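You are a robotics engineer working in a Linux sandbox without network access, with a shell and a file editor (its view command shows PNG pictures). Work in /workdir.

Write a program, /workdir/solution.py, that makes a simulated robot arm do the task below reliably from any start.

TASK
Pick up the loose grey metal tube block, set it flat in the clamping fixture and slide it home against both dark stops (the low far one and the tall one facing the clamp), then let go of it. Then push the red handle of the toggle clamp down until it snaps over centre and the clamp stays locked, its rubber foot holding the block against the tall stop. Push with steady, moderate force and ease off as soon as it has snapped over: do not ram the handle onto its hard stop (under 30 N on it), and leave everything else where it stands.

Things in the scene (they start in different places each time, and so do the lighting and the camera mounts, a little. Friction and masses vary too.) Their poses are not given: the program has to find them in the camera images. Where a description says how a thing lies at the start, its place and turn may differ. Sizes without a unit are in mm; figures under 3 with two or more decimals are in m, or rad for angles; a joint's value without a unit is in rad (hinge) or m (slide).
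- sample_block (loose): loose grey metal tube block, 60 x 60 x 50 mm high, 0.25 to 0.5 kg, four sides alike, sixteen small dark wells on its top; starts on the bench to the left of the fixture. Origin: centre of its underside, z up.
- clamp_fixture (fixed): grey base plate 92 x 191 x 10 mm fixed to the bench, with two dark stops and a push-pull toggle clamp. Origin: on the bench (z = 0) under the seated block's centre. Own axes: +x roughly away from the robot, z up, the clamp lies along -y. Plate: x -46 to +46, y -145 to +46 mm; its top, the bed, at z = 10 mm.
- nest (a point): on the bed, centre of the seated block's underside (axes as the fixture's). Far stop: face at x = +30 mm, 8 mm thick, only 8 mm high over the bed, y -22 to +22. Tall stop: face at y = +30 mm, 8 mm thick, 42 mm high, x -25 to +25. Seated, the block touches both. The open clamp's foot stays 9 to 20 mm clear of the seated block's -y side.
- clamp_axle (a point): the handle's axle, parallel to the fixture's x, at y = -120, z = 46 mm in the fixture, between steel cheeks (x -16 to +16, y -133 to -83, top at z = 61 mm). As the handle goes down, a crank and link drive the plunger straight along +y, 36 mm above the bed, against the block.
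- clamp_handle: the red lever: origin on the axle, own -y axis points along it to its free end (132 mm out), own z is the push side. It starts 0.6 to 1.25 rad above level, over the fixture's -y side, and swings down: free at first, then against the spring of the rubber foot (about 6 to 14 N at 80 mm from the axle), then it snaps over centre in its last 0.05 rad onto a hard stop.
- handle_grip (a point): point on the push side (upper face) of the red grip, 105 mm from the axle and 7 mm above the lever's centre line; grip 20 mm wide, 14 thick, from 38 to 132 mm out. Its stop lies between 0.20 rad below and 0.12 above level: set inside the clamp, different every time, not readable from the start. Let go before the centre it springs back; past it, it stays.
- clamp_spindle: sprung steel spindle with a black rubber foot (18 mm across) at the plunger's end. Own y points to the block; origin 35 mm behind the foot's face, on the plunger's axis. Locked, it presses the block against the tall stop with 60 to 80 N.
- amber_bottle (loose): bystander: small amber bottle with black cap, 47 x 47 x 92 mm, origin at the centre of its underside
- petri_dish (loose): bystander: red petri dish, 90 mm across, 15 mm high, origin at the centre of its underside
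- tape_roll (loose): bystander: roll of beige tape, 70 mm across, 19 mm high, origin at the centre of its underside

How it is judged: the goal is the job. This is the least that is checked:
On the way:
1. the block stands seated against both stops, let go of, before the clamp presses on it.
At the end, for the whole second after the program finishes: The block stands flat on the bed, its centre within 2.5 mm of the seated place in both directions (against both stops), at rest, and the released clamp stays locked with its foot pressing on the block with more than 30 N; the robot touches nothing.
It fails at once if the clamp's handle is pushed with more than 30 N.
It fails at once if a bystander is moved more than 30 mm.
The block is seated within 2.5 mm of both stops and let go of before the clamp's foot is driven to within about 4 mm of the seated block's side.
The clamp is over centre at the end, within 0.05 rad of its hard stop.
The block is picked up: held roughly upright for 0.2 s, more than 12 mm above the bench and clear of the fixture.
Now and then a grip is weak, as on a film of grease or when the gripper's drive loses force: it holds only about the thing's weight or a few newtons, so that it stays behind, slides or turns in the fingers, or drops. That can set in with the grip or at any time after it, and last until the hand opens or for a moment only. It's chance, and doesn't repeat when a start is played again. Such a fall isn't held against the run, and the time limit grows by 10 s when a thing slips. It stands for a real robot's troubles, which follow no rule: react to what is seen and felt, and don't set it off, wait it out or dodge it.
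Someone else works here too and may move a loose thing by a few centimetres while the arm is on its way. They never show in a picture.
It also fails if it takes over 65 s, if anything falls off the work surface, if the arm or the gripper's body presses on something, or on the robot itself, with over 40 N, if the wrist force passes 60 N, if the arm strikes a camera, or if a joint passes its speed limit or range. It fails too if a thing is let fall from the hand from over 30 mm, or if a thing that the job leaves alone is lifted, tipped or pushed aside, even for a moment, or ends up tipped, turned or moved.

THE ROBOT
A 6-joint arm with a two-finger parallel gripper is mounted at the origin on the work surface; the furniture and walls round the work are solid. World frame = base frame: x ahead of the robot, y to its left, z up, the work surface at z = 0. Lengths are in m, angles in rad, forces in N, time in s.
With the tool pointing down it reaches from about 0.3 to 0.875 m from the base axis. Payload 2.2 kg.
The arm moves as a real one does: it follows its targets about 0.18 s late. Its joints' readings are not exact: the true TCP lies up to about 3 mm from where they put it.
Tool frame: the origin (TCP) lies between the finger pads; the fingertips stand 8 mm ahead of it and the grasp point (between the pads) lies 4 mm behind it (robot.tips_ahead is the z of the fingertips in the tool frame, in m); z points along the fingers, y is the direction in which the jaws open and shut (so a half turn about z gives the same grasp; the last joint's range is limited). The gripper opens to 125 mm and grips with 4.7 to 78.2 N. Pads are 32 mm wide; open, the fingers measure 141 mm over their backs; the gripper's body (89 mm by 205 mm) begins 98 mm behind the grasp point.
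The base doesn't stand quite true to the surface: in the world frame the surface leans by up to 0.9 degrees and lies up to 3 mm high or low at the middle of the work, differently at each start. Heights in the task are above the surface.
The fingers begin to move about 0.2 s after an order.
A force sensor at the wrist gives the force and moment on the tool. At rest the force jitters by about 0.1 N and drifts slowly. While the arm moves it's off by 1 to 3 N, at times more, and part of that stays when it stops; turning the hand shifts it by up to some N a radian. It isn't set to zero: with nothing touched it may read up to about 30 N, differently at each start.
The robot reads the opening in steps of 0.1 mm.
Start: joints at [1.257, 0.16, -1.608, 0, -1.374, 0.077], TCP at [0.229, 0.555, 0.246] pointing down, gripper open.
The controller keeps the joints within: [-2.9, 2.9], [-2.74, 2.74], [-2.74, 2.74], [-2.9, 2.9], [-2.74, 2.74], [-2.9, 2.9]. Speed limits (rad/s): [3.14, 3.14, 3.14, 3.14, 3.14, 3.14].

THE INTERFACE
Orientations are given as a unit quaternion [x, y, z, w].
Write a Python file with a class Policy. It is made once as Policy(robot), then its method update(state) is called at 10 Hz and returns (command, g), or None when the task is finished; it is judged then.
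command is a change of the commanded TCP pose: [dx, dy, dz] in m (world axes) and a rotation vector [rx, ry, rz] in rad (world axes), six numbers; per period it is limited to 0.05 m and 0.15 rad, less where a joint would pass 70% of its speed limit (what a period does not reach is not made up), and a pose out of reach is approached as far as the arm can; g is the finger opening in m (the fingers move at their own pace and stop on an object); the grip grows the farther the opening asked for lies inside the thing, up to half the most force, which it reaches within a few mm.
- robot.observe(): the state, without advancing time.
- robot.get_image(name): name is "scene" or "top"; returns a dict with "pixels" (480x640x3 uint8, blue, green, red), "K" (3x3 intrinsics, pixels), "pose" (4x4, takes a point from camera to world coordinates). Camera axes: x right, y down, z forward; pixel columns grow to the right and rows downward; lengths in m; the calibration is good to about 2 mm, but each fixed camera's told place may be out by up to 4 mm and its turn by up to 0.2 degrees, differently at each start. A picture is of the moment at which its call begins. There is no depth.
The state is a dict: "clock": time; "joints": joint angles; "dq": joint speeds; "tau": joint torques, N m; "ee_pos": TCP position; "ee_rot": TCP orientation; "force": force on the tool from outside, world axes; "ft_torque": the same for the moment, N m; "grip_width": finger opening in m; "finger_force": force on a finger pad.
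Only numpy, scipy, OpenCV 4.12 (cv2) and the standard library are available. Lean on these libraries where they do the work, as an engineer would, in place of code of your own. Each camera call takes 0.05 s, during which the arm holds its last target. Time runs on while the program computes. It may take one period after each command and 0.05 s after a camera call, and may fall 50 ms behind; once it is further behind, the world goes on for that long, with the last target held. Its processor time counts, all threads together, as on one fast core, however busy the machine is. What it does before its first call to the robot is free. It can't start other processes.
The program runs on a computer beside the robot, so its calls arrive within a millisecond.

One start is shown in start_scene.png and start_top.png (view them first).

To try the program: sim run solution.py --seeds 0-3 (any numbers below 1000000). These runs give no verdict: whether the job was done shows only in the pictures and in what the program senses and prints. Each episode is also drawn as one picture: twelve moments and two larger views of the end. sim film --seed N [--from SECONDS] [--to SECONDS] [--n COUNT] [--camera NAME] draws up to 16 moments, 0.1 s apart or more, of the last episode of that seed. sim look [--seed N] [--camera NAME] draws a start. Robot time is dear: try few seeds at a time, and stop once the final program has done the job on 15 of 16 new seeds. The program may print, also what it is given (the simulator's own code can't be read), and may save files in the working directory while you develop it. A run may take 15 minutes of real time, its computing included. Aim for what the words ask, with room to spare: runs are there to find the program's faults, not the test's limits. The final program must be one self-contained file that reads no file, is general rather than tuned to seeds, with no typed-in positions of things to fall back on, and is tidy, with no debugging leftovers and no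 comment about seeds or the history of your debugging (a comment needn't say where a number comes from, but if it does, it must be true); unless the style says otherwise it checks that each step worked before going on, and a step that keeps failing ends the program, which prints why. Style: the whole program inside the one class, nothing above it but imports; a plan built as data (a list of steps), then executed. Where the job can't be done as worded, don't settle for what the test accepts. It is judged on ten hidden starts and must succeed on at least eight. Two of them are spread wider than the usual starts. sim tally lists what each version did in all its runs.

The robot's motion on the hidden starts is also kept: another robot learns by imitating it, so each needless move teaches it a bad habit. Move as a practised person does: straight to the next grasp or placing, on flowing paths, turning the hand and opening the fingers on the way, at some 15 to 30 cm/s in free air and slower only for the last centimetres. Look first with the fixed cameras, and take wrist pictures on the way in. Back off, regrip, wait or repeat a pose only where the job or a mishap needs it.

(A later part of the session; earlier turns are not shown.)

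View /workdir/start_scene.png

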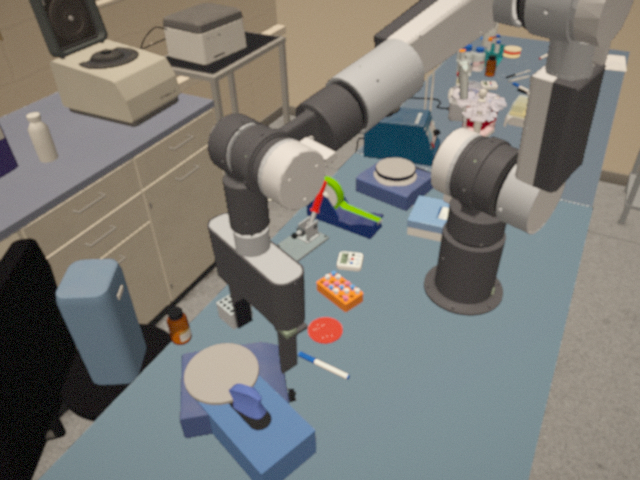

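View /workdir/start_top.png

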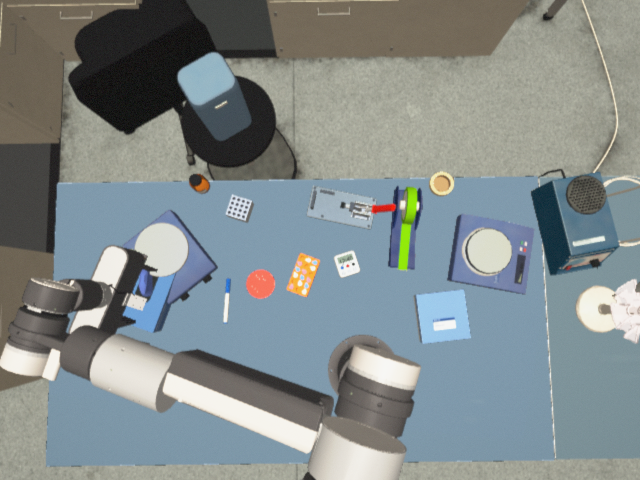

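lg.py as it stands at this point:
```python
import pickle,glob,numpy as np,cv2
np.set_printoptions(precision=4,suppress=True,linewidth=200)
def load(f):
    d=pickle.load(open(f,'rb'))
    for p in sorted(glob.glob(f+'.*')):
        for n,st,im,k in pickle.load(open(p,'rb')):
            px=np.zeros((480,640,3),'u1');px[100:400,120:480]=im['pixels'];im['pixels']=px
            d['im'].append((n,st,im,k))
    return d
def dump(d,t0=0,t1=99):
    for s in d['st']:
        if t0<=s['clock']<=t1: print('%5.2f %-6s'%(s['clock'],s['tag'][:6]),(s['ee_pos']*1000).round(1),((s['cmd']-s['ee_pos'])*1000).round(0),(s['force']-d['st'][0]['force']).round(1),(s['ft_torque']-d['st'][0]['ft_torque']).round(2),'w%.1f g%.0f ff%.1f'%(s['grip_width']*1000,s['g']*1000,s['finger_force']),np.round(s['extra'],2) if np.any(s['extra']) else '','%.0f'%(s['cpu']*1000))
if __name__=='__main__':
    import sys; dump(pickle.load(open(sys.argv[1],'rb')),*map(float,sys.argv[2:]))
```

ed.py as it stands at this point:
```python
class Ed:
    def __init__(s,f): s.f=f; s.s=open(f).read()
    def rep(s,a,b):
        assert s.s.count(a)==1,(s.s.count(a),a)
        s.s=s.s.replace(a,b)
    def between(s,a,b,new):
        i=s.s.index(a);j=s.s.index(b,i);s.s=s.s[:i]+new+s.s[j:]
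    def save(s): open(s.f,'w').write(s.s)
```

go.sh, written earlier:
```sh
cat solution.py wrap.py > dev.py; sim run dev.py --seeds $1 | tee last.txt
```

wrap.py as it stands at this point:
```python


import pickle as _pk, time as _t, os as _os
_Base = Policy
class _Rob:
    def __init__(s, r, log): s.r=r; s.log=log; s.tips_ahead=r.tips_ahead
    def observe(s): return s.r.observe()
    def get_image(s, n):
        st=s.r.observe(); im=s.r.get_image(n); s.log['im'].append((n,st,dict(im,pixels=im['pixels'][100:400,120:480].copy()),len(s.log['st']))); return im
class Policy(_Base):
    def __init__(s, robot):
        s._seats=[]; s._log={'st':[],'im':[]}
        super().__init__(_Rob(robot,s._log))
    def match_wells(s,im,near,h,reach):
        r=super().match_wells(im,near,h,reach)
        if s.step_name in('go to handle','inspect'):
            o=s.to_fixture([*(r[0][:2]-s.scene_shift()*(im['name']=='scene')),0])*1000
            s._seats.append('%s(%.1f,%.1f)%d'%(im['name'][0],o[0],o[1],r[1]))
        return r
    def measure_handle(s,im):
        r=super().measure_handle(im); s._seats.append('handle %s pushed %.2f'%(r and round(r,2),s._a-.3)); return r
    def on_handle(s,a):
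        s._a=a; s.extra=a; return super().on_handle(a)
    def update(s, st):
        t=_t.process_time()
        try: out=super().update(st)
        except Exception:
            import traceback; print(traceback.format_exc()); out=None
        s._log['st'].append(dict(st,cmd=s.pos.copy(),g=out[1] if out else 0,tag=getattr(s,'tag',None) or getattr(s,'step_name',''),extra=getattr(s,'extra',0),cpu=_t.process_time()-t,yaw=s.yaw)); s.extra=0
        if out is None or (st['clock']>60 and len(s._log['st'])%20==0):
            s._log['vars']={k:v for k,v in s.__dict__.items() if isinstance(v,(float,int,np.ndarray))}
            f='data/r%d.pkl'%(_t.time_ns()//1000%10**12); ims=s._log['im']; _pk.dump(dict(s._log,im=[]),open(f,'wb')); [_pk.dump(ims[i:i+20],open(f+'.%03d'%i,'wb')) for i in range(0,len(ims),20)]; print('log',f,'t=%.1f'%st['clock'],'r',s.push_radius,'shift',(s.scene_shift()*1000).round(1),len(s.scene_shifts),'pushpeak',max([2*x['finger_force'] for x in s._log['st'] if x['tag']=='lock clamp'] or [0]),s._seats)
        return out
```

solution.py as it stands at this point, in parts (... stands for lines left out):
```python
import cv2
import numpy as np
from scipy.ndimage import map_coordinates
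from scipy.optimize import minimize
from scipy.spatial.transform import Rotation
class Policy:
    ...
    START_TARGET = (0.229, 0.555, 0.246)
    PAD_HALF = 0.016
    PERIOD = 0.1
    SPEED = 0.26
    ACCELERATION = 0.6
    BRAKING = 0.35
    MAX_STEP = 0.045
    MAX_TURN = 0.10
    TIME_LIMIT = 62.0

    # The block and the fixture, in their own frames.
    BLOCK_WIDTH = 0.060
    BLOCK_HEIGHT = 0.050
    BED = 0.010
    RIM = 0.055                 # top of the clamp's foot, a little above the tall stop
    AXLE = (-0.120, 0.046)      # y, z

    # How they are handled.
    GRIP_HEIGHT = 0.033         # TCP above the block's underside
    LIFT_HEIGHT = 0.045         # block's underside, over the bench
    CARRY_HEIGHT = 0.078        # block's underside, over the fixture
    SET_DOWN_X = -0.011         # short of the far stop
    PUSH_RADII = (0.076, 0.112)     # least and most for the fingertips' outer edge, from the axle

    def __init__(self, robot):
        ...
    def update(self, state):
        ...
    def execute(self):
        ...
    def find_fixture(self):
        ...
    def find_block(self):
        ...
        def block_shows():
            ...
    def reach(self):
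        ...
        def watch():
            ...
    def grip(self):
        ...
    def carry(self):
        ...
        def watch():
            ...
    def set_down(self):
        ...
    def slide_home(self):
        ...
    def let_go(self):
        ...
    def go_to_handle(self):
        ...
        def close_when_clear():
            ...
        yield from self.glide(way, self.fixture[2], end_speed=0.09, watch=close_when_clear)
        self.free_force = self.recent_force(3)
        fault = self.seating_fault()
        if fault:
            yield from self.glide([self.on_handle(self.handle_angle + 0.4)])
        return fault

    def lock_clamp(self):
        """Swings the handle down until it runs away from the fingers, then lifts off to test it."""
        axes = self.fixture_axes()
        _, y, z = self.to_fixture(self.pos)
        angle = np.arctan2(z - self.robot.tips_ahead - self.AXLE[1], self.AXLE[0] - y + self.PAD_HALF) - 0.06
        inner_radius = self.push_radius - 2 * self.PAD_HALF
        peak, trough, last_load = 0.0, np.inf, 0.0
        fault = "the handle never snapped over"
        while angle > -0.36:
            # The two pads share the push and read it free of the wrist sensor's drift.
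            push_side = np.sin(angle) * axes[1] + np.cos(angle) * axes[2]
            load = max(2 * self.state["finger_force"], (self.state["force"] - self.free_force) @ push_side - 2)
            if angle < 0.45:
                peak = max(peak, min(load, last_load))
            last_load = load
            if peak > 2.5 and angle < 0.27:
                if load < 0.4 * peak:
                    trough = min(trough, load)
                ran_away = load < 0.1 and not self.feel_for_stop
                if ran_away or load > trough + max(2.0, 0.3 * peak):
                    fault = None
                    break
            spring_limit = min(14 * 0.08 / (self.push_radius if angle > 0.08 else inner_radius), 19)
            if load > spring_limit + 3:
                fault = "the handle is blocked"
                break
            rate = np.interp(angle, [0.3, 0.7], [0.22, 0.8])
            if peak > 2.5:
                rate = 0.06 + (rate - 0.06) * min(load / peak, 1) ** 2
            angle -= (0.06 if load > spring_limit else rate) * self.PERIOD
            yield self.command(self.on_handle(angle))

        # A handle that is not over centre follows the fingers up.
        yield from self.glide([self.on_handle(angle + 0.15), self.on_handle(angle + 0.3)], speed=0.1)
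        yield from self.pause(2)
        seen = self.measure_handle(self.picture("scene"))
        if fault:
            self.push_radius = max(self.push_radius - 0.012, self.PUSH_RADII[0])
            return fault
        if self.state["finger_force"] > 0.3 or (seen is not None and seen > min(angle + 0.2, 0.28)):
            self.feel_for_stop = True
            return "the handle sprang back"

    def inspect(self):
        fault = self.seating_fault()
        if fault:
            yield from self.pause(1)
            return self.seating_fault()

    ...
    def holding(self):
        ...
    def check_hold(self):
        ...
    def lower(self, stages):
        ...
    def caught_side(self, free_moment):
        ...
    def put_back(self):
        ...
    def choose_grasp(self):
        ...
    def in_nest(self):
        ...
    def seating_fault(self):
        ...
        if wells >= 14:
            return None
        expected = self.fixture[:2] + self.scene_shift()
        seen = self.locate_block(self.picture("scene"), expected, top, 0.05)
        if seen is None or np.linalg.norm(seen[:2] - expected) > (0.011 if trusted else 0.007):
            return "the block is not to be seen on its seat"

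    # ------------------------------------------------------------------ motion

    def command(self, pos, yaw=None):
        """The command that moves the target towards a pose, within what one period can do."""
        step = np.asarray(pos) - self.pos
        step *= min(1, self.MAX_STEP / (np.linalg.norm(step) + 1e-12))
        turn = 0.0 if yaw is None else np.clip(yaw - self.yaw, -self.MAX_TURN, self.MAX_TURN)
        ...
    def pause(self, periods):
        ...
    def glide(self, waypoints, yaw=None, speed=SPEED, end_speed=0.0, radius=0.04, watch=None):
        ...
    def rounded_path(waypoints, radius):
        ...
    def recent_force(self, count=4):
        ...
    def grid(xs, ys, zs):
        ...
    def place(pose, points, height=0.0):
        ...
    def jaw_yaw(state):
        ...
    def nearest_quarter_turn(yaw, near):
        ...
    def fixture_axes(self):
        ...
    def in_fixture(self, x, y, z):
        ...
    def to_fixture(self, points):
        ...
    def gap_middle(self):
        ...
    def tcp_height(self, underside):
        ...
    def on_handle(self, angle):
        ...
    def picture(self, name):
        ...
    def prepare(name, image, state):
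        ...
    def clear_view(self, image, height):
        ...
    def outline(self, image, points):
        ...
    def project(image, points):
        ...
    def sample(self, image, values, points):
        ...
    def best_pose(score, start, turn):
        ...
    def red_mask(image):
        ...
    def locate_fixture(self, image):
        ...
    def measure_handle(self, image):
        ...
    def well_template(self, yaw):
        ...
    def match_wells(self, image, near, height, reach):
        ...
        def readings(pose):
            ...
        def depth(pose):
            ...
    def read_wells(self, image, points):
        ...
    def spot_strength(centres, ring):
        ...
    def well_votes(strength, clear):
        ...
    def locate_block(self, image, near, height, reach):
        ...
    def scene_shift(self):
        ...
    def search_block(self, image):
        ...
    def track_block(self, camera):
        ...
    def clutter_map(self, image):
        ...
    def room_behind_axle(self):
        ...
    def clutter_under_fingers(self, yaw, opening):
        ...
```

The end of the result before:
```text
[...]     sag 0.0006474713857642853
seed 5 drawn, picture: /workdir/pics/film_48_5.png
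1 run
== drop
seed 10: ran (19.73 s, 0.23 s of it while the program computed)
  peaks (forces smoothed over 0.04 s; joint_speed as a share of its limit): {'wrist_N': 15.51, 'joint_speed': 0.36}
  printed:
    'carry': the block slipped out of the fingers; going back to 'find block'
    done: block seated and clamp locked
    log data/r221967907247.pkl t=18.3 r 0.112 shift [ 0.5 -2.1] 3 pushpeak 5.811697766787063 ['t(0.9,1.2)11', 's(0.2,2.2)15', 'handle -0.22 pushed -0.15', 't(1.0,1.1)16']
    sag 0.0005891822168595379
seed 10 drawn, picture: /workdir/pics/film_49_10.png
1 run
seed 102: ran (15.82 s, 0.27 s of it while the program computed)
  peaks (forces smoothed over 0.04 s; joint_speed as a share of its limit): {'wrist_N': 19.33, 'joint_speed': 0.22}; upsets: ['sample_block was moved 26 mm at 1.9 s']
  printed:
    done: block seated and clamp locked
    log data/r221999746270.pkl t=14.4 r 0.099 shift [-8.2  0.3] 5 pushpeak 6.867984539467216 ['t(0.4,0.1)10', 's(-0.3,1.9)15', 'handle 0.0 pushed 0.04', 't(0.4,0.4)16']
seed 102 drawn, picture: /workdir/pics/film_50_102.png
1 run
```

```bash
cd /workdir; python3 - <<'E'
from lg import *
for f in sorted(glob.glob('data/r*.pkl'))[2:]:
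    d=pickle.load(open(f,'rb'));L=[s for s in d['st'] if s['tag']=='lock clamp' and np.ndim(s['extra'])==0 and s['extra'] and s['extra']<.27]
    if len(L)>2:
        F=np.array([2*s['finger_force'] for s in L]);k=np.diff(F).argmax();print('%.1f@%.2f/%.1f end%.1f'%(np.diff(F)[k],L[k]['extra'],F.max(),F[-1]),end=' | ')
E
```

```text
0.3@0.25/5.6 end0.3 | -0.2@0.13/5.5 end0.3 | -0.2@0.14/4.8 end0.2 | 6.0@0.12/15.3 end11.3 | 1.1@0.21/6.2 end0.4 | 0.2@0.26/5.6 end0.3 | -0.2@0.14/5.1 end0.1 | 1.0@0.25/6.9 end0.2 | 1.0@0.22/5.8 end0.3 | 0.3@0.25/5.6 end0.2 | 0.4@0.27/5.8 end0.1 | 0.6@0.26/5.5 end0.3 | 1.1@0.21/6.2 end0.4 | 0.2@0.26/5.6 end0.3 | 0.3@0.25/5.6 end0.2 | 0.4@0.27/5.8 end0.1 | 1.0@0.22/5.8 end0.4 | -0.2@0.12/5.6 end0.3 | 0.4@0.25/6.4 end0.2 | -0.2@0.11/4.9 end0.1 | 1.1@0.26/5.6 end0.2 | -0.2@0.16/4.6 end0.3 | -0.2@0.25/6.1 end0.3 | 1.0@0.25/6.8 end0.2 | 1.0@0.21/6.2 end0.0 | -0.2@0.13/5.1 end0.2 | 2.2@-0.03/5.7 end4.0 | 2.2@-0.06/10.5 end0.0 | 1.0@0.22/5.8 end0.0 | 0.2@0.26/6.9 end0.1 |
```

```bash
cd /workdir; python3 - <<'E'
from ed import Ed
e=Ed('solution.py')
e.between("    def lock_clamp(","    def inspect(",'''    def lock_clamp(self):
        """Swings the handle over centre, then lifts off and checks that it stays down."""
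        angle, fault = yield from self.push_handle()
        yield from self.glide([self.on_handle(angle + 0.15), self.on_handle(angle + 0.3)], speed=0.1)
        yield from self.pause(2)
        seen = self.measure_handle(self.picture("scene"))
        if self.state["finger_force"] < 0.3:
            if fault is None and (seen is None or seen < min(angle + 0.2, 0.28)):
                return None
            if seen is not None and seen < min(angle + 0.08, 0.15):
                return None
        if fault:
            self.push_radius = max(self.push_radius - 0.012, self.PUSH_RADII[0])
        self.feel_for_stop = True
        return fault or "the handle sprang back"

''')
e.rep("    # ------------------------------------------------------------------ motion",'''    # ------------------------------------------------------------------ handling the clamp

    def push_handle(self):
        """Follows the handle's arc, slower as the spring's force dies away towards the centre.

        Ends when the handle runs away from the fingers or its hard stop is felt.
        Returns the angle reached and a fault or None.
        """
        _, along, up = self.fixture_axes()
        _, y, z = self.to_fixture(self.pos)
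        angle = np.arctan2(z - self.robot.tips_ahead - self.AXLE[1], self.AXLE[0] - y + self.PAD_HALF) - 0.06
        peak, trough, last_load = 0.0, np.inf, 0.0
        while angle > -0.36:
            # The two pads share the push and read it free of the wrist sensor's drift.
            wrist_load = (self.state["force"] - self.free_force) @ (np.sin(angle) * along + np.cos(angle) * up)
            load = max(2 * self.state["finger_force"], wrist_load - 2)
            near_centre = angle < 0.27
            spring_felt = peak > 2.5
            if near_centre and spring_felt:
                if load < 0.4 * peak:
                    trough = min(trough, load)
                ran_away = load < 0.1 and not self.feel_for_stop
                if ran_away or load > trough + max(2.0, 0.3 * peak):
                    return angle, None
            lever = self.push_radius if angle > 0.08 else self.push_radius - 2 * self.PAD_HALF
            spring_limit = min(self.SPRING_MOMENT / lever, 19)
            if load > spring_limit + 3 or (near_centre and load - last_load > max(3.0, 0.6 * peak)):
                return angle, "the handle is blocked"
            if angle < 0.45:
                peak = max(peak, min(load, last_load))      # a knock lasts one reading only
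            last_load = load

            creep, rate = 0.06, np.interp(angle, [0.3, 0.7], [0.22, 0.8])
            if load > spring_limit or (not spring_felt and angle < (0.27 if self.feel_for_stop else 0.12)):
                rate = creep
            elif spring_felt:
                rate = creep + (rate - creep) * min(load / peak, 1) ** 2
            angle -= rate * self.PERIOD
            yield self.command(self.on_handle(angle))
        return angle, "the handle never snapped over"

    # ------------------------------------------------------------------ motion''')
e.rep("    AXLE = (-0.120, 0.046)      # y, z\n","    AXLE = (-0.120, 0.046)      # y, z\n    SPRING_MOMENT = 14 * 0.080  # the most the foot's spring resists with, N m\n")
e.save()
E
cat solution.py; python3 -m pyflakes solution.py; awk 'length>120' solution.py
```

```text
import cv2
import numpy as np
from scipy.ndimage import map_coordinates
from scipy.optimize import minimize
from scipy.spatial.transform import Rotation


class Policy:
    """Seats the tube block in the fixture and locks the toggle clamp.

    A planar pose is (x, y, yaw). The hand always points down; its yaw is that of the jaws' axis.
    Each step of the plan is a generator that yields commands and returns None, or why it failed.
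    """

    # The robot (m, rad, s).
    START_TARGET = (0.229, 0.555, 0.246)
    PAD_HALF = 0.016
    PERIOD = 0.1
    SPEED = 0.26
    ACCELERATION = 0.6
    BRAKING = 0.35
    MAX_STEP = 0.045
    MAX_TURN = 0.10
    TIME_LIMIT = 62.0

    # The block and the fixture, in their own frames.
    BLOCK_WIDTH = 0.060
    BLOCK_HEIGHT = 0.050
    BED = 0.010
    RIM = 0.055                 # top of the clamp's foot, a little above the tall stop
    AXLE = (-0.120, 0.046)      # y, z
    SPRING_MOMENT = 14 * 0.080  # the most the foot's spring resists with, N m

    # How they are handled.
    GRIP_HEIGHT = 0.033         # TCP above the block's underside
    LIFT_HEIGHT = 0.045         # block's underside, over the bench
    CARRY_HEIGHT = 0.078        # block's underside, over the fixture
    SET_DOWN_X = -0.011         # short of the far stop
    PUSH_RADII = (0.076, 0.112)     # least and most for the fingertips' outer edge, from the axle

    def __init__(self, robot):
        self.robot = robot
        # (name, action, step to go back to if it fails, failures allowed)
        self.plan = [
            ("find fixture", self.find_fixture, "find fixture", 2),
            ("find block", self.find_block, "find block", 1),
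            ("reach", self.reach, "find block", 2),
            ("grip", self.grip, "find block", 3),
            ("carry", self.carry, "find block", 3),
            ("set down", self.set_down, "find block", 2),
            ("slide home", self.slide_home, "find block", 2),
            ("let go", self.let_go, "let go", 1),
            ("go to handle", self.go_to_handle, "find block", 2),
            ("lock clamp", self.lock_clamp, "lock clamp", 2),
            ("inspect", self.inspect, "inspect", 0),
        ]
        self.execution = self.execute()
        self.step_name = None
        self.state = None
        self.forces = []
        self.sent_at = 0.0

        self.pos = None             # commanded TCP position
        self.yaw = 0.0              # commanded yaw
        self.opening = 0.125        # commanded finger opening
        self.reach_opening = 0.125  # opening that had room round the block
        self.speed = 0.0

        self.overview = None        # top picture taken before the arm moves
        self.clutter = None
        self.fixture = None
        self.handle_angle = None
        self.foot_y = None
        self.block = None           # as the top camera places it
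        self.block_base = 0.0       # height of what it stands on
        self.top_saw_at = -np.inf
        self.scene_shifts = []      # scene camera's reading minus top camera's
        self.side_offset = 0.0      # held block's centre along the pads
        self.sag = 0.0              # how far it has slid down in the fingers
        self.grip_view = None       # scene camera's reading of the held block minus the TCP
        self.aloft = False
        self.free_force = None      # wrist force just before the block touched down
        self.push_radius = None
        self.feel_for_stop = False  # on a second push: go on gently until the hard stop is felt
        self.seat_x = 0.0           # TCP's x in the fixture with the block seated

        span = np.linspace
        self.wells = self.grid(span(-21, 21, 4), span(-21, 21, 4), [0])
        arms = np.array([[6, 0, 0], [0, 6, 0], [4, 4, 0], [4, -4, 0]]) / 1000
        self.well_ring = np.vstack([arms, -arms])
        screws = np.repeat([[38, 38, 12], [-38, 0, 12], [38, -137, 12], [-38, -137, 12]], 4, 0) / 1000
        self.fixture_dark = np.vstack([self.grid(span(-23, 23, 12), [34], [22, 40]),
                                       self.grid([34], span(-20, 20, 12), [14, 18]), screws])
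        self.fixture_light = np.vstack([self.grid(span(-20, 20, 8), [16, 20], [10]),
                                        self.grid([22], span(-20, 20, 8), [10]),
                                        self.grid([-36, 38], [-126, -110, -70, -34], [10]),
                                        self.grid([-36], [-12, 12, 34], [10])])
        self.well_templates = [(yaw, self.well_template(yaw)) for yaw in np.arange(15) * np.pi / 30]

    # ------------------------------------------------------------------ executing the plan

    def update(self, state):
        self.state = state
        self.forces.append(state["force"])
        if self.pos is None:
            # The resting arm can hang a few mm off the target that commands are added to.
            at_start = np.linalg.norm(state["ee_pos"] - self.START_TARGET) < 0.015
            self.pos = np.array(self.START_TARGET if at_start else state["ee_pos"])
            self.yaw = self.jaw_yaw(state)
        if state["clock"] > self.TIME_LIMIT:
            print(f"stopped: out of time in '{self.step_name}'")
            return None
        return next(self.execution, None)

    def execute(self):
        names = [step[0] for step in self.plan]
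        failures = dict.fromkeys(names, 0)
        index = 0
        while index < len(self.plan):
            self.step_name, action, go_back_to, allowed = self.plan[index]
            fault = yield from action()
            if fault is None:
                index += 1
                continue
            failures[self.step_name] += 1
            if failures[self.step_name] > allowed:
                print(f"stopped: '{self.step_name}' failed: {fault}")
                return
            print(f"'{self.step_name}': {fault}; going back to '{go_back_to}'")
            index = names.index(go_back_to)
        print("done: block seated and clamp locked")

    # ------------------------------------------------------------------ the steps

    def find_fixture(self):
        self.overview = self.picture("top")
        found = self.locate_fixture(self.overview)
        if found is None:
            yield from self.pause(1)
            return "no fixture in the top picture"
        self.fixture, self.handle_angle, self.foot_y = found
        self.clutter = self.clutter_map(self.overview)
        self.push_radius = np.clip(self.room_behind_axle() - 0.012, *self.PUSH_RADII)

    def find_block(self):
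        """Finds the block; after a mishap, frees the hand and withdraws until the block shows."""
        if self.block is None and self.search_block(self.overview):
            return None
        if self.aloft and self.holding():
            yield from self.put_back()
        self.aloft = False
        if self.opening < self.reach_opening:
            self.opening = self.reach_opening
            yield from self.pause(4)

        def block_shows():
            return self.search_block(self.picture("top")) or self.search_block(self.picture("scene"))

        x, y, z = self.pos
        way_out = [[x, y, max(z, 0.16)], [x, max(y, self.fixture[1] + 0.25), 0.24]]
        if not (block_shows() or (yield from self.glide(way_out, speed=0.15, watch=block_shows))):
            yield from self.pause(3)
            if not block_shows():
                return "the block is not to be seen standing upright"

    def reach(self):
        """Goes round the block with open fingers, following it if it is moved meanwhile."""
        free = self.recent_force()
        cameras = ["scene", "top"]

        def watch():
            if np.linalg.norm(self.state["force"] - free) > 12:
                return "bumped"
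            top_is_blind = self.state["clock"] - self.top_saw_at > 0.7 and self.scene_shifts
            cameras.reverse()
            return "moved" if self.track_block("scene" if top_is_blind else cameras[0]) else None

        for _ in range(5):
            yaw, self.opening = self.choose_grasp()
            self.reach_opening = self.opening
            goal = np.array([*self.block[:2], self.block_base + self.GRIP_HEIGHT])
            over_top = self.block_base + self.BLOCK_HEIGHT + 0.03
            distance = np.linalg.norm(goal[:2] - self.pos[:2])
            way = [[*goal[:2], max(over_top, min(self.pos[2], over_top + 0.4 * distance))], goal]
            if self.pos[2] < over_top and (distance > 0.012 or abs(yaw - self.yaw) > 0.2):
                way.insert(0, [*self.pos[:2], over_top])
            elif self.pos[2] < over_top:
                way = [goal]
            event = yield from self.glide(way, yaw, radius=min(0.08, 0.01 + 0.4 * distance), watch=watch)
            if event is None:
                yield from self.pause(1)
                event = watch()
            if event is None:
                if np.linalg.norm((self.state["ee_pos"] - goal)[:2]) < 0.005:
                    return None
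                # The controller has dropped part of the commands: count on from where the hand is.
                yield from self.pause(3)
                self.pos, self.yaw = self.state["ee_pos"].copy(), self.jaw_yaw(self.state)
            if event == "bumped":
                yield self.command(self.state["ee_pos"] + [0, 0, 0.01])
                yield from self.glide([self.pos + [0, 0, 0.04]])
                return "the hand bumped into something"
        return "the block does not stay put"

    def grip(self):
        self.opening = self.BLOCK_WIDTH - 0.005
        widths = []
        while not (self.holding() and self.state["finger_force"] > 20):
            widths.append(self.state["grip_width"])
            if len(widths) > 5 and widths[-3] - widths[-1] < 0.0005:
                return f"no firm grip ({self.state['finger_force']:.0f} N at {widths[-1] * 1000:.0f} mm)"
            yield self.command(self.pos)
        tcp = self.state["ee_pos"]
        pads = self.place([0, 0, self.yaw], [0, 1, 0])
        self.side_offset = (self.block[:2] - tcp[:2]) @ pads[:2]
        self.sag = tcp[2] - self.block_base - self.GRIP_HEIGHT
        top = self.block_base + self.BLOCK_HEIGHT
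        expected = (tcp + self.side_offset * pads)[:2] + self.scene_shift()
        pose, wells, missing = self.match_wells(self.picture("scene"), expected, top, 0.04)
        self.grip_view = np.append(pose[:2], top) - tcp if wells >= 5 and missing <= 1 else None
        if wells >= 8 and missing <= 1 and abs((pose[:2] - expected) @ pads[:2]) > 0.012:
            return "the block is not where the hand went for it"

    def carry(self):
        """Lifts the block over the tall stop to just above the gap between stop and foot."""
        if self.in_nest():
            return None
        self.aloft = True
        free = self.recent_force()

        def watch():
            if np.linalg.norm(self.state["force"] - free) > 18:
                return "bumped"
            return self.check_hold()

        event = "slid"
        while event == "slid":
            goal = self.in_fixture(self.SET_DOWN_X, self.gap_middle() - self.side_offset,
                                   self.tcp_height(self.RIM + 0.003))
            line = np.linspace(self.pos, goal, 50)
            x, y, _ = self.to_fixture(line).T
            near_fixture = line[np.argmax((np.abs(x) < 0.1) & (y < 0.1))]
            high = self.tcp_height(self.CARRY_HEIGHT)
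            way = [[*near_fixture[:2], high], [*goal[:2], high], goal]
            if self.pos[2] < self.tcp_height(self.LIFT_HEIGHT):
                way.insert(0, [*self.pos[:2], self.tcp_height(self.LIFT_HEIGHT)])
            event = yield from self.glide(way, self.fixture[2], end_speed=0.02, watch=watch)
        if event == "bumped":
            yield self.command(self.state["ee_pos"] + [0, 0, 0.005])
            return "the block bumped into something"
        return event

    def set_down(self):
        """Lowers the block onto the bed, stepping aside if it catches on the stop or the foot."""
        if not self.aloft:
            self.free_force = self.recent_force(2)
            return None
        for _ in range(4):
            free_moment = self.state["ft_torque"]
            event = yield from self.lower([(self.RIM - 0.009, 0.02), (self.BED + 0.006, 0.045),
                                           (self.BED - 0.007, 0.012)])
            if not self.holding():
                return "the block slipped out of the fingers"
            if event is None or self.state["ee_pos"][2] < self.tcp_height(self.RIM - 0.015):
                self.aloft = False
                return None
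            aside = -0.005 * self.caught_side(free_moment) * self.fixture_axes()[1]
            above = self.state["ee_pos"] + [0, 0, 0.005]
            yield from self.glide([above, above + aside], speed=0.03, radius=0.002)
            yield from self.pause(3)
        return "the block does not go in between the stop and the foot"

    def slide_home(self):
        """Slides the block into the corner of the stops until it stands still against both."""
        axes = self.fixture_axes()
        start = self.pos.copy()
        track = []
        for _ in range(45):
            load = axes @ (self.state["force"] - self.free_force) * [-1, -1, 1]
            track.append(axes @ self.state["ee_pos"])
            travel = (axes @ (self.pos - start))[:2]
            spent = travel > [0.036, 0.028]
            still = len(track) > 3 and np.abs(track[-1] - track[-3])[:2].max() < 0.0003
            if not self.holding():
                return "the block slipped out of the fingers"
            # The push along x also has to overcome friction on the bed and on the tall stop.
            share = load[:2] / [9 + 0.3 * np.clip(load[1:], 0, 10).sum(), 9]
            if np.all(spent | (share > 0.65)) and (still or spent.any()):
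                self.seat_x = self.to_fixture(self.state["ee_pos"])[0]
                return None
            advance = 0.0018 * np.clip(1 - share, -0.3, 1) * ~spent
            rise = np.clip(0.00004 * (load[2] - 3), -0.0001, 0.0005)
            yield self.command(self.pos + np.append(advance, rise) @ axes, self.fixture[2])
        return "the block does not come to rest against the stops"

    def let_go(self):
        """Takes the pressure off first, or the block would tip over the low stop as the jaws part."""
        yield self.command(self.state["ee_pos"])
        self.opening = 0.085
        for _ in range(12):
            yield self.command(self.pos)
            if self.state["grip_width"] > self.BLOCK_WIDTH + 0.004:
                return None
        return "the fingers do not open"

    def go_to_handle(self):
        """Brings the closed fingers up to the handle, and checks the block before the foot moves."""
        def close_when_clear():
            if self.state["ee_pos"][2] > self.BED + self.BLOCK_HEIGHT + 0.012:
                self.opening = 0.0

        way = [[*self.pos[:2], 0.12], self.on_handle(self.handle_angle + 0.4),
< truncated lines 313-520 >
...e]
        path = [points[:1]]
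        for i in range(1, len(legs)):
            before, after = (legs[k] / lengths[k] * min(radius, room[k]) for k in (i - 1, i))
            path.append(points[i] - (1 - t) ** 2 * before + t ** 2 * after)
        return np.vstack(path + [points[-1:]])

    def recent_force(self, count=4):
        return np.median(self.forces[-count:], axis=0)

    # ------------------------------------------------------------------ geometry

    @staticmethod
    def grid(xs, ys, zs):
        """All combinations of the coordinates, from mm to m."""
        return np.stack(np.meshgrid(xs, ys, zs), -1).reshape(-1, 3) / 1000

    @staticmethod
    def place(pose, points, height=0.0):
        """Points given in a planar pose's frame, in the world."""
        c, s = np.cos(pose[2]), np.sin(pose[2])
        return np.asarray(points) @ np.array([[c, s, 0], [-s, c, 0], [0, 0, 1]]) + [pose[0], pose[1], height]

    @staticmethod
    def jaw_yaw(state):
        jaws = Rotation.from_quat(state["ee_rot"]).apply([0, 1, 0])
        return np.arctan2(jaws[1], jaws[0])

    @staticmethod
    def nearest_quarter_turn(yaw, near):
        return near + (yaw - near + np.pi / 4) % (np.pi / 2) - np.pi / 4

    def fixture_axes(self):
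        return self.place([0, 0, self.fixture[2]], np.eye(3))

    def in_fixture(self, x, y, z):
        return self.place(self.fixture, [x, y, z])

    def to_fixture(self, points):
        return (points - self.in_fixture(0, 0, 0)) @ self.fixture_axes().T

    def gap_middle(self):
        """Block centre's y halfway between touching the foot and touching the tall stop."""
        return (self.foot_y + self.BLOCK_WIDTH / 2) / 2

    def tcp_height(self, underside):
        return underside + self.GRIP_HEIGHT + self.sag

    def on_handle(self, angle):
        """TCP position with the fingertips on the grip: outer edge above level, inner edge below."""
        edge = self.PAD_HALF if angle > 0 else -self.PAD_HALF
        radius = self.push_radius - self.PAD_HALF + edge
        y = self.AXLE[0] - radius * np.cos(angle) + 0.007 * np.sin(angle)
        z = self.AXLE[1] + radius * np.sin(angle) + 0.007 * np.cos(angle)
        return self.in_fixture(self.seat_x, y + edge, z + self.robot.tips_ahead)

    # ------------------------------------------------------------------ vision

    def picture(self, name):
        state = self.robot.observe()
        return self.prepare(name, self.robot.get_image(name), state)

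    @staticmethod
    def prepare(name, image, state):
        grey = cv2.cvtColor(image["pixels"], cv2.COLOR_BGR2GRAY).astype(np.float32)
        return dict(image, name=name, grey=grey, state=state)

    def clear_view(self, image, height):
        """1 where the gripper does not hide what lies at this height from the scene camera."""
        clear = np.ones_like(image["grey"])
        if image["name"] != "scene":
            return clear
        state = image["state"]
        tcp, half = state["ee_pos"], state["grip_width"] * 500
        lowest = max(-12, (height - tcp[2]) * 1000)
        parts = [self.grid([-105, 105], [-48, 48], [92, 200])]
        parts += [self.grid([side * (half - 5), side * (half + 16)], [-21, 21], [lowest, 100]) for side in (-1, 1)]
        for corners in parts:
            cv2.fillConvexPoly(clear, self.outline(image, self.place([*tcp[:2], self.jaw_yaw(state)], corners, tcp[2])), 0)
        return clear

    def outline(self, image, points):
        return cv2.convexHull(np.rint(self.project(image, points)).astype(np.int32))

    @staticmethod
    def project(image, points):
        rays = (points - image["pose"][:3, 3]) @ image["pose"][:3, :3] @ image["K"].T
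        return rays[..., :2] / rays[..., 2:]

    def sample(self, image, values, points):
        pixels = self.project(image, points)
        return map_coordinates(values, [pixels[..., 1], pixels[..., 0]], prefilter=False, mode="nearest")

    @staticmethod
    def best_pose(score, start, turn):
        """The planar pose near start with the highest score."""
        simplex = start + np.vstack([np.zeros(3), np.diag([0.002, 0.002, turn])])
        options = {"initial_simplex": simplex, "xatol": 3e-4, "fatol": 1e-3, "maxfev": 150}
        return minimize(lambda pose: -score(pose), start, method="Nelder-Mead", options=options).x

    @staticmethod
    def red_mask(image):
        blue, green, red = cv2.split(image["pixels"].astype(np.float32))
        return ((red - np.maximum(blue, green)) / (red + 20) > 0.5).astype(np.uint8)

    def locate_fixture(self, image):
        """Pose, handle angle and foot position: a red blob with the stops and screws next to it."""
        _, _, stats, centres = cv2.connectedComponentsWithStats(self.red_mask(image))
        grey = image["grey"]
        dark = 1 - grey / (cv2.morphologyEx(grey, cv2.MORPH_CLOSE, np.ones((7, 7))) + 5)
        soft = cv2.GaussianBlur(dark, (0, 0), 1)
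        angles = np.linspace(0.4, 1.4, 21)
        grips = np.column_stack([0 * angles, self.AXLE[0] - 0.085 * np.cos(angles),
                                 self.AXLE[1] + 0.085 * np.sin(angles)])
        camera = image["pose"][:3, 3]
        best_score, best = 0.1, None
        for centre in centres[(stats[:, cv2.CC_STAT_AREA] > 50) & (stats[:, cv2.CC_STAT_AREA] < 450)]:
            ray = image["pose"][:3, :3] @ np.linalg.solve(image["K"], [*centre, 1])
            middles = camera + np.outer((grips[:, 2] - camera[2]) / ray[2], ray)
            for yaw in np.arange(-1.0, 1.0, 0.03):
                origins = (middles - self.place([0, 0, yaw], grips))[:, None]
                on_dark, on_light = (self.sample(image, soft, origins + self.place([0, 0, yaw], points)).mean(1)
                                     for points in (self.fixture_dark, self.fixture_light))
                k = np.argmax(on_dark - on_light)
                if on_dark[k] - on_light[k] > best_score:
                    best_score, best = on_dark[k] - on_light[k], (np.append(origins[k, 0, :2], yaw), centre)
        if best is None:
            return None
        pose = self.best_pose(lambda p: self.sample(image, dark, self.place(p, self.fixture_dark)).mean(), best[0], 0.02)
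        angle = angles[np.argmin(np.linalg.norm(self.project(image, self.place(pose, grips)) - best[1], axis=1))]
        axis = self.grid([0], np.linspace(-56, -30, 53), [48])
        profile = self.sample(image, grey, self.place(pose, axis))
        on_foot = profile <= (profile.min() + profile[-6:].mean()) / 2
        return pose, angle, np.clip(axis[on_foot, 1].max(), -0.050, -0.039)

    def measure_handle(self, image):
        """The handle's angle above level as the scene camera shows it, or None if it is hidden."""
        angles = np.arange(-0.35, 1.3, 0.01)[:, None]
        radii = np.linspace(0.045, 0.125, 17)
        line = np.dstack([0 * angles * radii, self.AXLE[0] - radii * np.cos(angles), self.AXLE[1] + radii * np.sin(angles)])
        red = cv2.GaussianBlur(self.red_mask(image).astype(np.float32), (0, 0), 1.5)
        scores = self.sample(image, red, self.place(self.fixture + [*self.scene_shift(), 0], line)).mean(1)
        return angles[scores.argmax(), 0] if scores.max() > 0.3 else None

    def well_template(self, yaw):
        cells = np.arange(-17, 18) * 0.002
        x, y, _ = self.place([0, 0, yaw], self.wells).T
        spots = np.exp(-((cells[:, None, None] - x) ** 2 + (cells[None, :, None] - y) ** 2) / (2 * 0.0015 ** 2))
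        return (spots / spots.sum((0, 1))).sum(-1).astype(np.float32)

    def match_wells(self, image, near, height, reach):
        """Best block pose within reach of a place, the wells seen, and those missing in clear view."""
        cells = np.arange(-reach - 0.034, reach + 0.035, 0.002)
        x, y = np.meshgrid(near[0] + cells, near[1] + cells, indexing="ij")
        pixels = self.project(image, np.dstack([x, y, np.full_like(x, height)])).astype(np.float32)
        view = cv2.remap(image["grey"], pixels, None, cv2.INTER_CUBIC)
        clear = self.clear_view(image, height)
        ring = [np.roll(view, arm, (0, 1)) for arm in np.rint(self.well_ring[:, :2] / 0.002).astype(int)]
        spots = cv2.dilate(self.spot_strength(view, np.array(ring)), np.ones((2, 2)))
        votes = self.well_votes(spots, cv2.remap(clear, pixels, None, cv2.INTER_NEAREST)).astype(np.float32)
        # A partly hidden top also fits one row off: the expected place wins unless clearly worse.
        remoteness = 1.5 * np.minimum(np.hypot(x - near[0], y - near[1])[17:-17, 17:-17] / 0.014, 1)
        best_score, start = -np.inf, None
        for yaw, template in self.well_templates:
            scores = cv2.matchTemplate(votes, template, cv2.TM_CCORR) - remoteness
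            _, score, _, (column, row) = cv2.minMaxLoc(scores)
            if score > best_score:
                best_score, start = score, np.array([x[row + 17, 0], y[0, column + 17], yaw])

        def readings(pose):
            return self.read_wells(image, self.place(pose, self.wells, height))

        def depth(pose):
            centres, ring = readings(pose)
            return (ring.mean(0) - centres)[used].mean() / 200

        used = self.spot_strength(*readings(start)) > 0
        if used.sum() < 4:
            return start, 0, 16
        pose = self.best_pose(depth, start, 0.03)
        seen = self.spot_strength(*readings(pose)) > 0.025
        in_view = self.sample(image, clear, self.place(pose, self.wells, height)) > 0.7
        return pose, seen.sum(), (in_view & ~seen).sum()

    def read_wells(self, image, points):
        """Grey values at points and on a small ring round each."""
        return (self.sample(image, image["grey"], points),
                np.array([self.sample(image, image["grey"], points + arm) for arm in self.well_ring]))

    @staticmethod
    def spot_strength(centres, ring):
        """Positive for a dark spot on even ground, but not for lines and edges."""
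        around = ((ring[:4] + ring[4:]) / 2).min(0)
        slope = np.abs(ring[:4] - ring[4:]).max(0)
        return (around - centres - 0.3 * slope) / (np.abs(around) + 30)

    @staticmethod
    def well_votes(strength, clear):
        """Positive for a well, negative for a place in clear view that has none."""
        likeness = np.clip(strength / 0.05, 0, 1)
        return likeness - 0.5 * (1 - likeness) * clear

    def locate_block(self, image, near, height, reach):
        pose, wells, missing = self.match_wells(image, near, height, reach)
        return pose if wells >= 8 and missing <= 1 else None

    def scene_shift(self):
        return np.median(self.scene_shifts, axis=0) if self.scene_shifts else np.zeros(2)

    def search_block(self, image):
        """Looks for the block all over the work area, on the bench or on the fixture's bed."""
        near, reach = (self.fixture, 0.45) if self.block is None else ((self.block + self.fixture) / 2, 0.25)
        pose = self.locate_block(image, near, self.BLOCK_HEIGHT, reach)
        if pose is None:
            return False
        shift = np.append(self.scene_shift(), 0) if image["name"] == "scene" else 0
        x, y, _ = self.to_fixture([*(pose - shift)[:2], 0])
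        base = self.BED if abs(x) < 0.055 and -0.1 < y < 0.03 else 0.0
        if base:
            pose = self.locate_block(image, pose, base + self.BLOCK_HEIGHT, 0.02)
            if pose is None:
                return False
        if self.block is None:
            corners = self.place(pose, self.grid([-34, 34], [-34, 34], [0, 50]))
            cv2.fillConvexPoly(self.clutter, self.outline(image, corners), 0)
        self.block, self.block_base = pose - shift, base
        self.top_saw_at = image["state"]["clock"] if image["name"] == "top" else -np.inf
        return True

    def track_block(self, camera):
        """Takes a picture and updates the block's pose; True if it has been moved."""
        image = self.picture(camera)
        expected = self.block[:2] + self.scene_shift() * (camera == "scene")
        pose = self.locate_block(image, expected, self.block_base + self.BLOCK_HEIGHT, 0.08)
        if pose is None:
            return False
        turned = abs(self.nearest_quarter_turn(pose[2], self.block[2]) - self.block[2]) > 0.08
        if camera == "top":
            self.top_saw_at = image["state"]["clock"]
        else:
            shift = pose[:2] - self.block[:2]
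            fresh = image["state"]["clock"] - self.top_saw_at < 0.2
            if (fresh or not self.scene_shifts) and not turned and np.linalg.norm(shift) < 0.016:
                self.scene_shifts.append(shift)
            pose[:2] -= self.scene_shift()
        moved = turned or np.linalg.norm(pose[:2] - self.block[:2]) > 0.004
        if moved:
            self.block = pose
        return moved

    def clutter_map(self, image):
        """1 where the top picture shows something standing on the bench."""
        colours = cv2.cvtColor(image["pixels"], cv2.COLOR_BGR2LAB).astype(np.float32)
        patch = self.place(self.fixture, self.grid(np.arange(-200, -50, 8), np.arange(-200, 250, 8), [0]))
        bench = np.median([self.sample(image, channel, patch) for channel in cv2.split(colours)], axis=1)
        bare = (np.linalg.norm((colours - bench) * [0.4, 1, 1], axis=2) < 10).astype(np.uint8)
        regions, _ = cv2.findContours(cv2.erode(bare, np.ones((3, 3))), cv2.RETR_EXTERNAL, cv2.CHAIN_APPROX_SIMPLE)
        inside = self.project(image, patch.mean(0))
        hulls = [cv2.convexHull(region) for region in regions]
        hull = max(hulls, key=lambda h: cv2.pointPolygonTest(h, inside, True))
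        on_bench = cv2.erode(cv2.fillConvexPoly(np.zeros_like(bare), hull, 1), np.ones((5, 5)))
        return (on_bench * (1 - bare)).astype(np.float32)

    def room_behind_axle(self):
        """Distance from the axle to the first thing under the handle's sweep."""
        distances = np.arange(45, 150, 2)
        strip = self.grid(np.linspace(-22, 22, 12), self.AXLE[0] * 1000 - distances, [0])
        others = self.clutter * (1 - cv2.dilate(self.red_mask(self.overview), np.ones((7, 7))))
        taken = self.sample(self.overview, others, self.place(self.fixture, strip)).reshape(-1, 12).mean(1) > 0.25
        return (distances[taken.argmax()] if taken.any() else distances[-1]) / 1000

    def clutter_under_fingers(self, yaw, opening):
        across = opening * 500 + np.linspace(-8, 20, 8)
        footprint = self.grid(np.append(across, -across), np.linspace(-26, 26, 14), [25])
        return self.sample(self.overview, self.clutter, self.place([*self.block[:2], yaw], footprint)).mean()
            cv2.fillConvexPoly(clear, self.outline(image, self.place([*tcp[:2], self.jaw_yaw(state)], corners, tcp[2])), 0)
        pose = self.best_pose(lambda p: self.sample(image, dark, self.place(p, self.fixture_dark)).mean(), best[0], 0.02)
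        line = np.dstack([0 * angles * radii, self.AXLE[0] - radii * np.cos(angles), self.AXLE[1] + radii * np.sin(angles)])
```

```bash
cd /workdir; python3 - <<'E'
from ed import Ed
e=Ed('solution.py')
e.between("    def scene_shift(self):","    def search_block","")
e.s=e.s.replace("self.scene_shift()","self.scene_shift")
e.rep("        self.scene_shifts = []      # scene camera's reading minus top camera's\n","""        self.scene_shift = np.zeros(2)      # scene camera's reading minus top camera's
        self.shift_wells = 0        # wells in the view that shift was taken from
        self.shift_taken_at = -np.inf
""")
e.rep("> 0.7 and self.scene_shifts","> 0.7")
e.between("        pose = self.locate_block(image, expected, self.block_base","    def clutter_map",'''        pose, wells, missing = self.match_wells(image, expected, self.block_base + self.BLOCK_HEIGHT, 0.08)
        if wells < 8 or missing > 1:
            return False
        now = image["state"]["clock"]
        turned = abs(self.nearest_quarter_turn(pose[2], self.block[2]) - self.block[2]) > 0.08
        if camera == "top":
            self.top_saw_at = now
        else:
            if not turned:
                self.learn_scene_shift(pose[:2] - self.block[:2], wells, now)
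            pose[:2] -= self.scene_shift
        if not turned and np.linalg.norm(pose[:2] - self.block[:2]) < 0.004:
            return False
        if now - self.shift_taken_at < 0.2:     # that shift may have been the move itself
            self.scene_shift, self.shift_wells = np.zeros(2), 0
        self.block = pose
        return True

    def learn_scene_shift(self, shift, wells, now):
        """Takes the cameras' disagreement from the first view; a fuller view may mend it by whole rows."""
        pitch = 0.014
        change = self.place([0, 0, -self.block[2]], [*(shift - self.scene_shift), 0])
        whole_rows = np.abs((change + pitch / 2) % pitch - pitch / 2).max() < 0.0025
        if np.linalg.norm(shift) > 0.016:
            return
        if self.shift_wells == 0:
            self.scene_shift, self.shift_wells, self.shift_taken_at = shift, wells, now
        elif whole_rows and self.shift_wells < min(wells, 13):
            self.scene_shift, self.shift_wells = shift, wells

''')
e.rep("Takes the pressure off first, or the block would tip over the low stop as the jaws part.","Takes the pressure off first, so as not to tip the block over the low stop as the jaws part.")
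e.rep("""            cv2.fillConvexPoly(clear, self.outline(image, self.place([*tcp[:2], self.jaw_yaw(state)], corners, tcp[2])), 0)""","""            in_world = self.place([*tcp[:2], self.jaw_yaw(state)], corners, tcp[2])
            cv2.fillConvexPoly(clear, self.outline(image, in_world), 0)""")
e.rep("self.fixture_dark)).mean(), best[0], 0.02)","self.fixture_dark)).mean(),\n                              best[0], 0.02)")
e.rep("self.AXLE[0] - radii * np.cos(angles), self.AXLE[1]","self.AXLE[0] - radii * np.cos(angles),\n                          self.AXLE[1]")
e.rep("        span = np.linspace\n","        # What the cameras look for, in mm: the block's wells; the fixture's stops, screws and bare plate.\n        span = np.linspace\n")
e.rep("# wrist force just before the block touched down","# wrist force just before a contact")
e.save()
e=Ed('wrap.py'); e.s=e.s.replace("s.scene_shift()","s.scene_shift").replace("len(s.scene_shifts)","s.shift_wells"); e.save()
E
sh go.sh 200-207 | grep -v 'drawn\|printed'
```

```text
seed 200: ran (15.16 s, 0.11 s of it while the program computed)
  peaks (forces smoothed over 0.04 s; joint_speed as a share of its limit): {'wrist_N': 19.19, 'joint_speed': 0.27}
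    done: block seated and clamp locked
    log data/r222115368626.pkl t=13.8 r 0.112 shift [ 5.1 -5.8] 13 pushpeak 5.410273659340419 ['t(-29.0,3.1)0', 's(2.1,-1.5)16', 'handle 0.02 pushed 0.07', 't(-0.4,1.9)16']
seed 201: ran (15.85 s, 0.1 s of it while the program computed)
  peaks (forces smoothed over 0.04 s; joint_speed as a share of its limit): {'wrist_N': 15.23, 'joint_speed': 0.26}
    done: block seated and clamp locked
    log data/r222102685305.pkl t=14.4 r 0.112 shift [ 1.1 -3.7] 15 pushpeak 6.01652462812055 ['t(0.2,0.0)16', 'handle -0.21 pushed -0.16', 't(0.4,0.5)16']
seed 202: ran (15.81 s, 0.21 s of it while the program computed)
  peaks (forces smoothed over 0.04 s; joint_speed as a share of its limit): {'wrist_N': 18.58, 'joint_speed': 0.38}
    done: block seated and clamp locked
    log data/r222104164026.pkl t=14.4 r 0.112 shift [-2.9  3.6] 16 pushpeak 5.706334488856584 ['t(0.3,0.3)15', 'handle -0.19 pushed -0.17', 't(0.3,0.7)16']
seed 203: ran (15.78 s, 0.28 s of it while the program computed)
  peaks (forces smoothed over 0.04 s; joint_speed as a share of its limit): {'wrist_N': 15.61, 'joint_speed': 0.22}; upsets: ['sample_block was moved 23 mm at 1.7 s']
    done: block seated and clamp locked
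    log data/r222115667020.pkl t=14.4 r 0.112 shift [  8.1 -11.5] 14 pushpeak 5.920414810461807 ['t(-0.1,1.5)15', 'handle -0.15 pushed -0.07', 't(-0.0,2.0)16']
seed 204: ran (15.58 s, 0.28 s of it while the program computed)
  peaks (forces smoothed over 0.04 s; joint_speed as a share of its limit): {'wrist_N': 17.63, 'joint_speed': 0.26}
    done: block seated and clamp locked
    log data/r222133555030.pkl t=14.2 r 0.112 shift [-6.6 -0. ] 14 pushpeak 5.295335319115111 ['t(0.0,1.2)8', 's(0.0,0.9)16', 'handle -0.15 pushed -0.07', 't(0.1,1.0)16']
seed 205: ran (16.07 s, 0.17 s of it while the program computed)
  peaks (forces smoothed over 0.04 s; joint_speed as a share of its limit): {'wrist_N': 15.66, 'joint_speed': 0.39}; upsets: ['sample_block was moved 21 mm at 1.4 s']
    done: block seated and clamp locked
    log data/r222137735242.pkl t=14.7 r 0.112 shift [ 4.2 -2.7] 16 pushpeak 5.6117441966125625 ['t(-0.6,1.2)14', 'handle -0.22 pushed -0.14', 't(-0.5,1.4)16']
seed 206: ran (16.28 s, 0.18 s of it while the program computed)
  peaks (forces smoothed over 0.04 s; joint_speed as a share of its limit): {'wrist_N': 15.86, 'joint_speed': 0.33}; upsets: ['sample_block was moved 22 mm at 1.4 s']
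    done: block seated and clamp locked
    log data/r222152555448.pkl t=14.9 r 0.112 shift [-2.3 -0.7] 16 pushpeak 5.716628568879969 ['t(0.3,0.7)16', 'handle -0.15 pushed -0.12', 't(0.4,1.0)16']
seed 207: ran (16.54 s, 0.19 s of it while the program computed)
  peaks (forces smoothed over 0.04 s; joint_speed as a share of its limit): {'wrist_N': 15.38, 'joint_speed': 0.3}; upsets: ['sample_block was moved 16 mm at 1.5 s']
    done: block seated and clamp locked
    log data/r222145311863.pkl t=15.1 r 0.101 shift [ 4.7 -7.5] 13 pushpeak 6.125009679508366 ['t(1.1,0.1)16', 'handle -0.19 pushed -0.14', 't(1.2,0.2)16']
8 run
```

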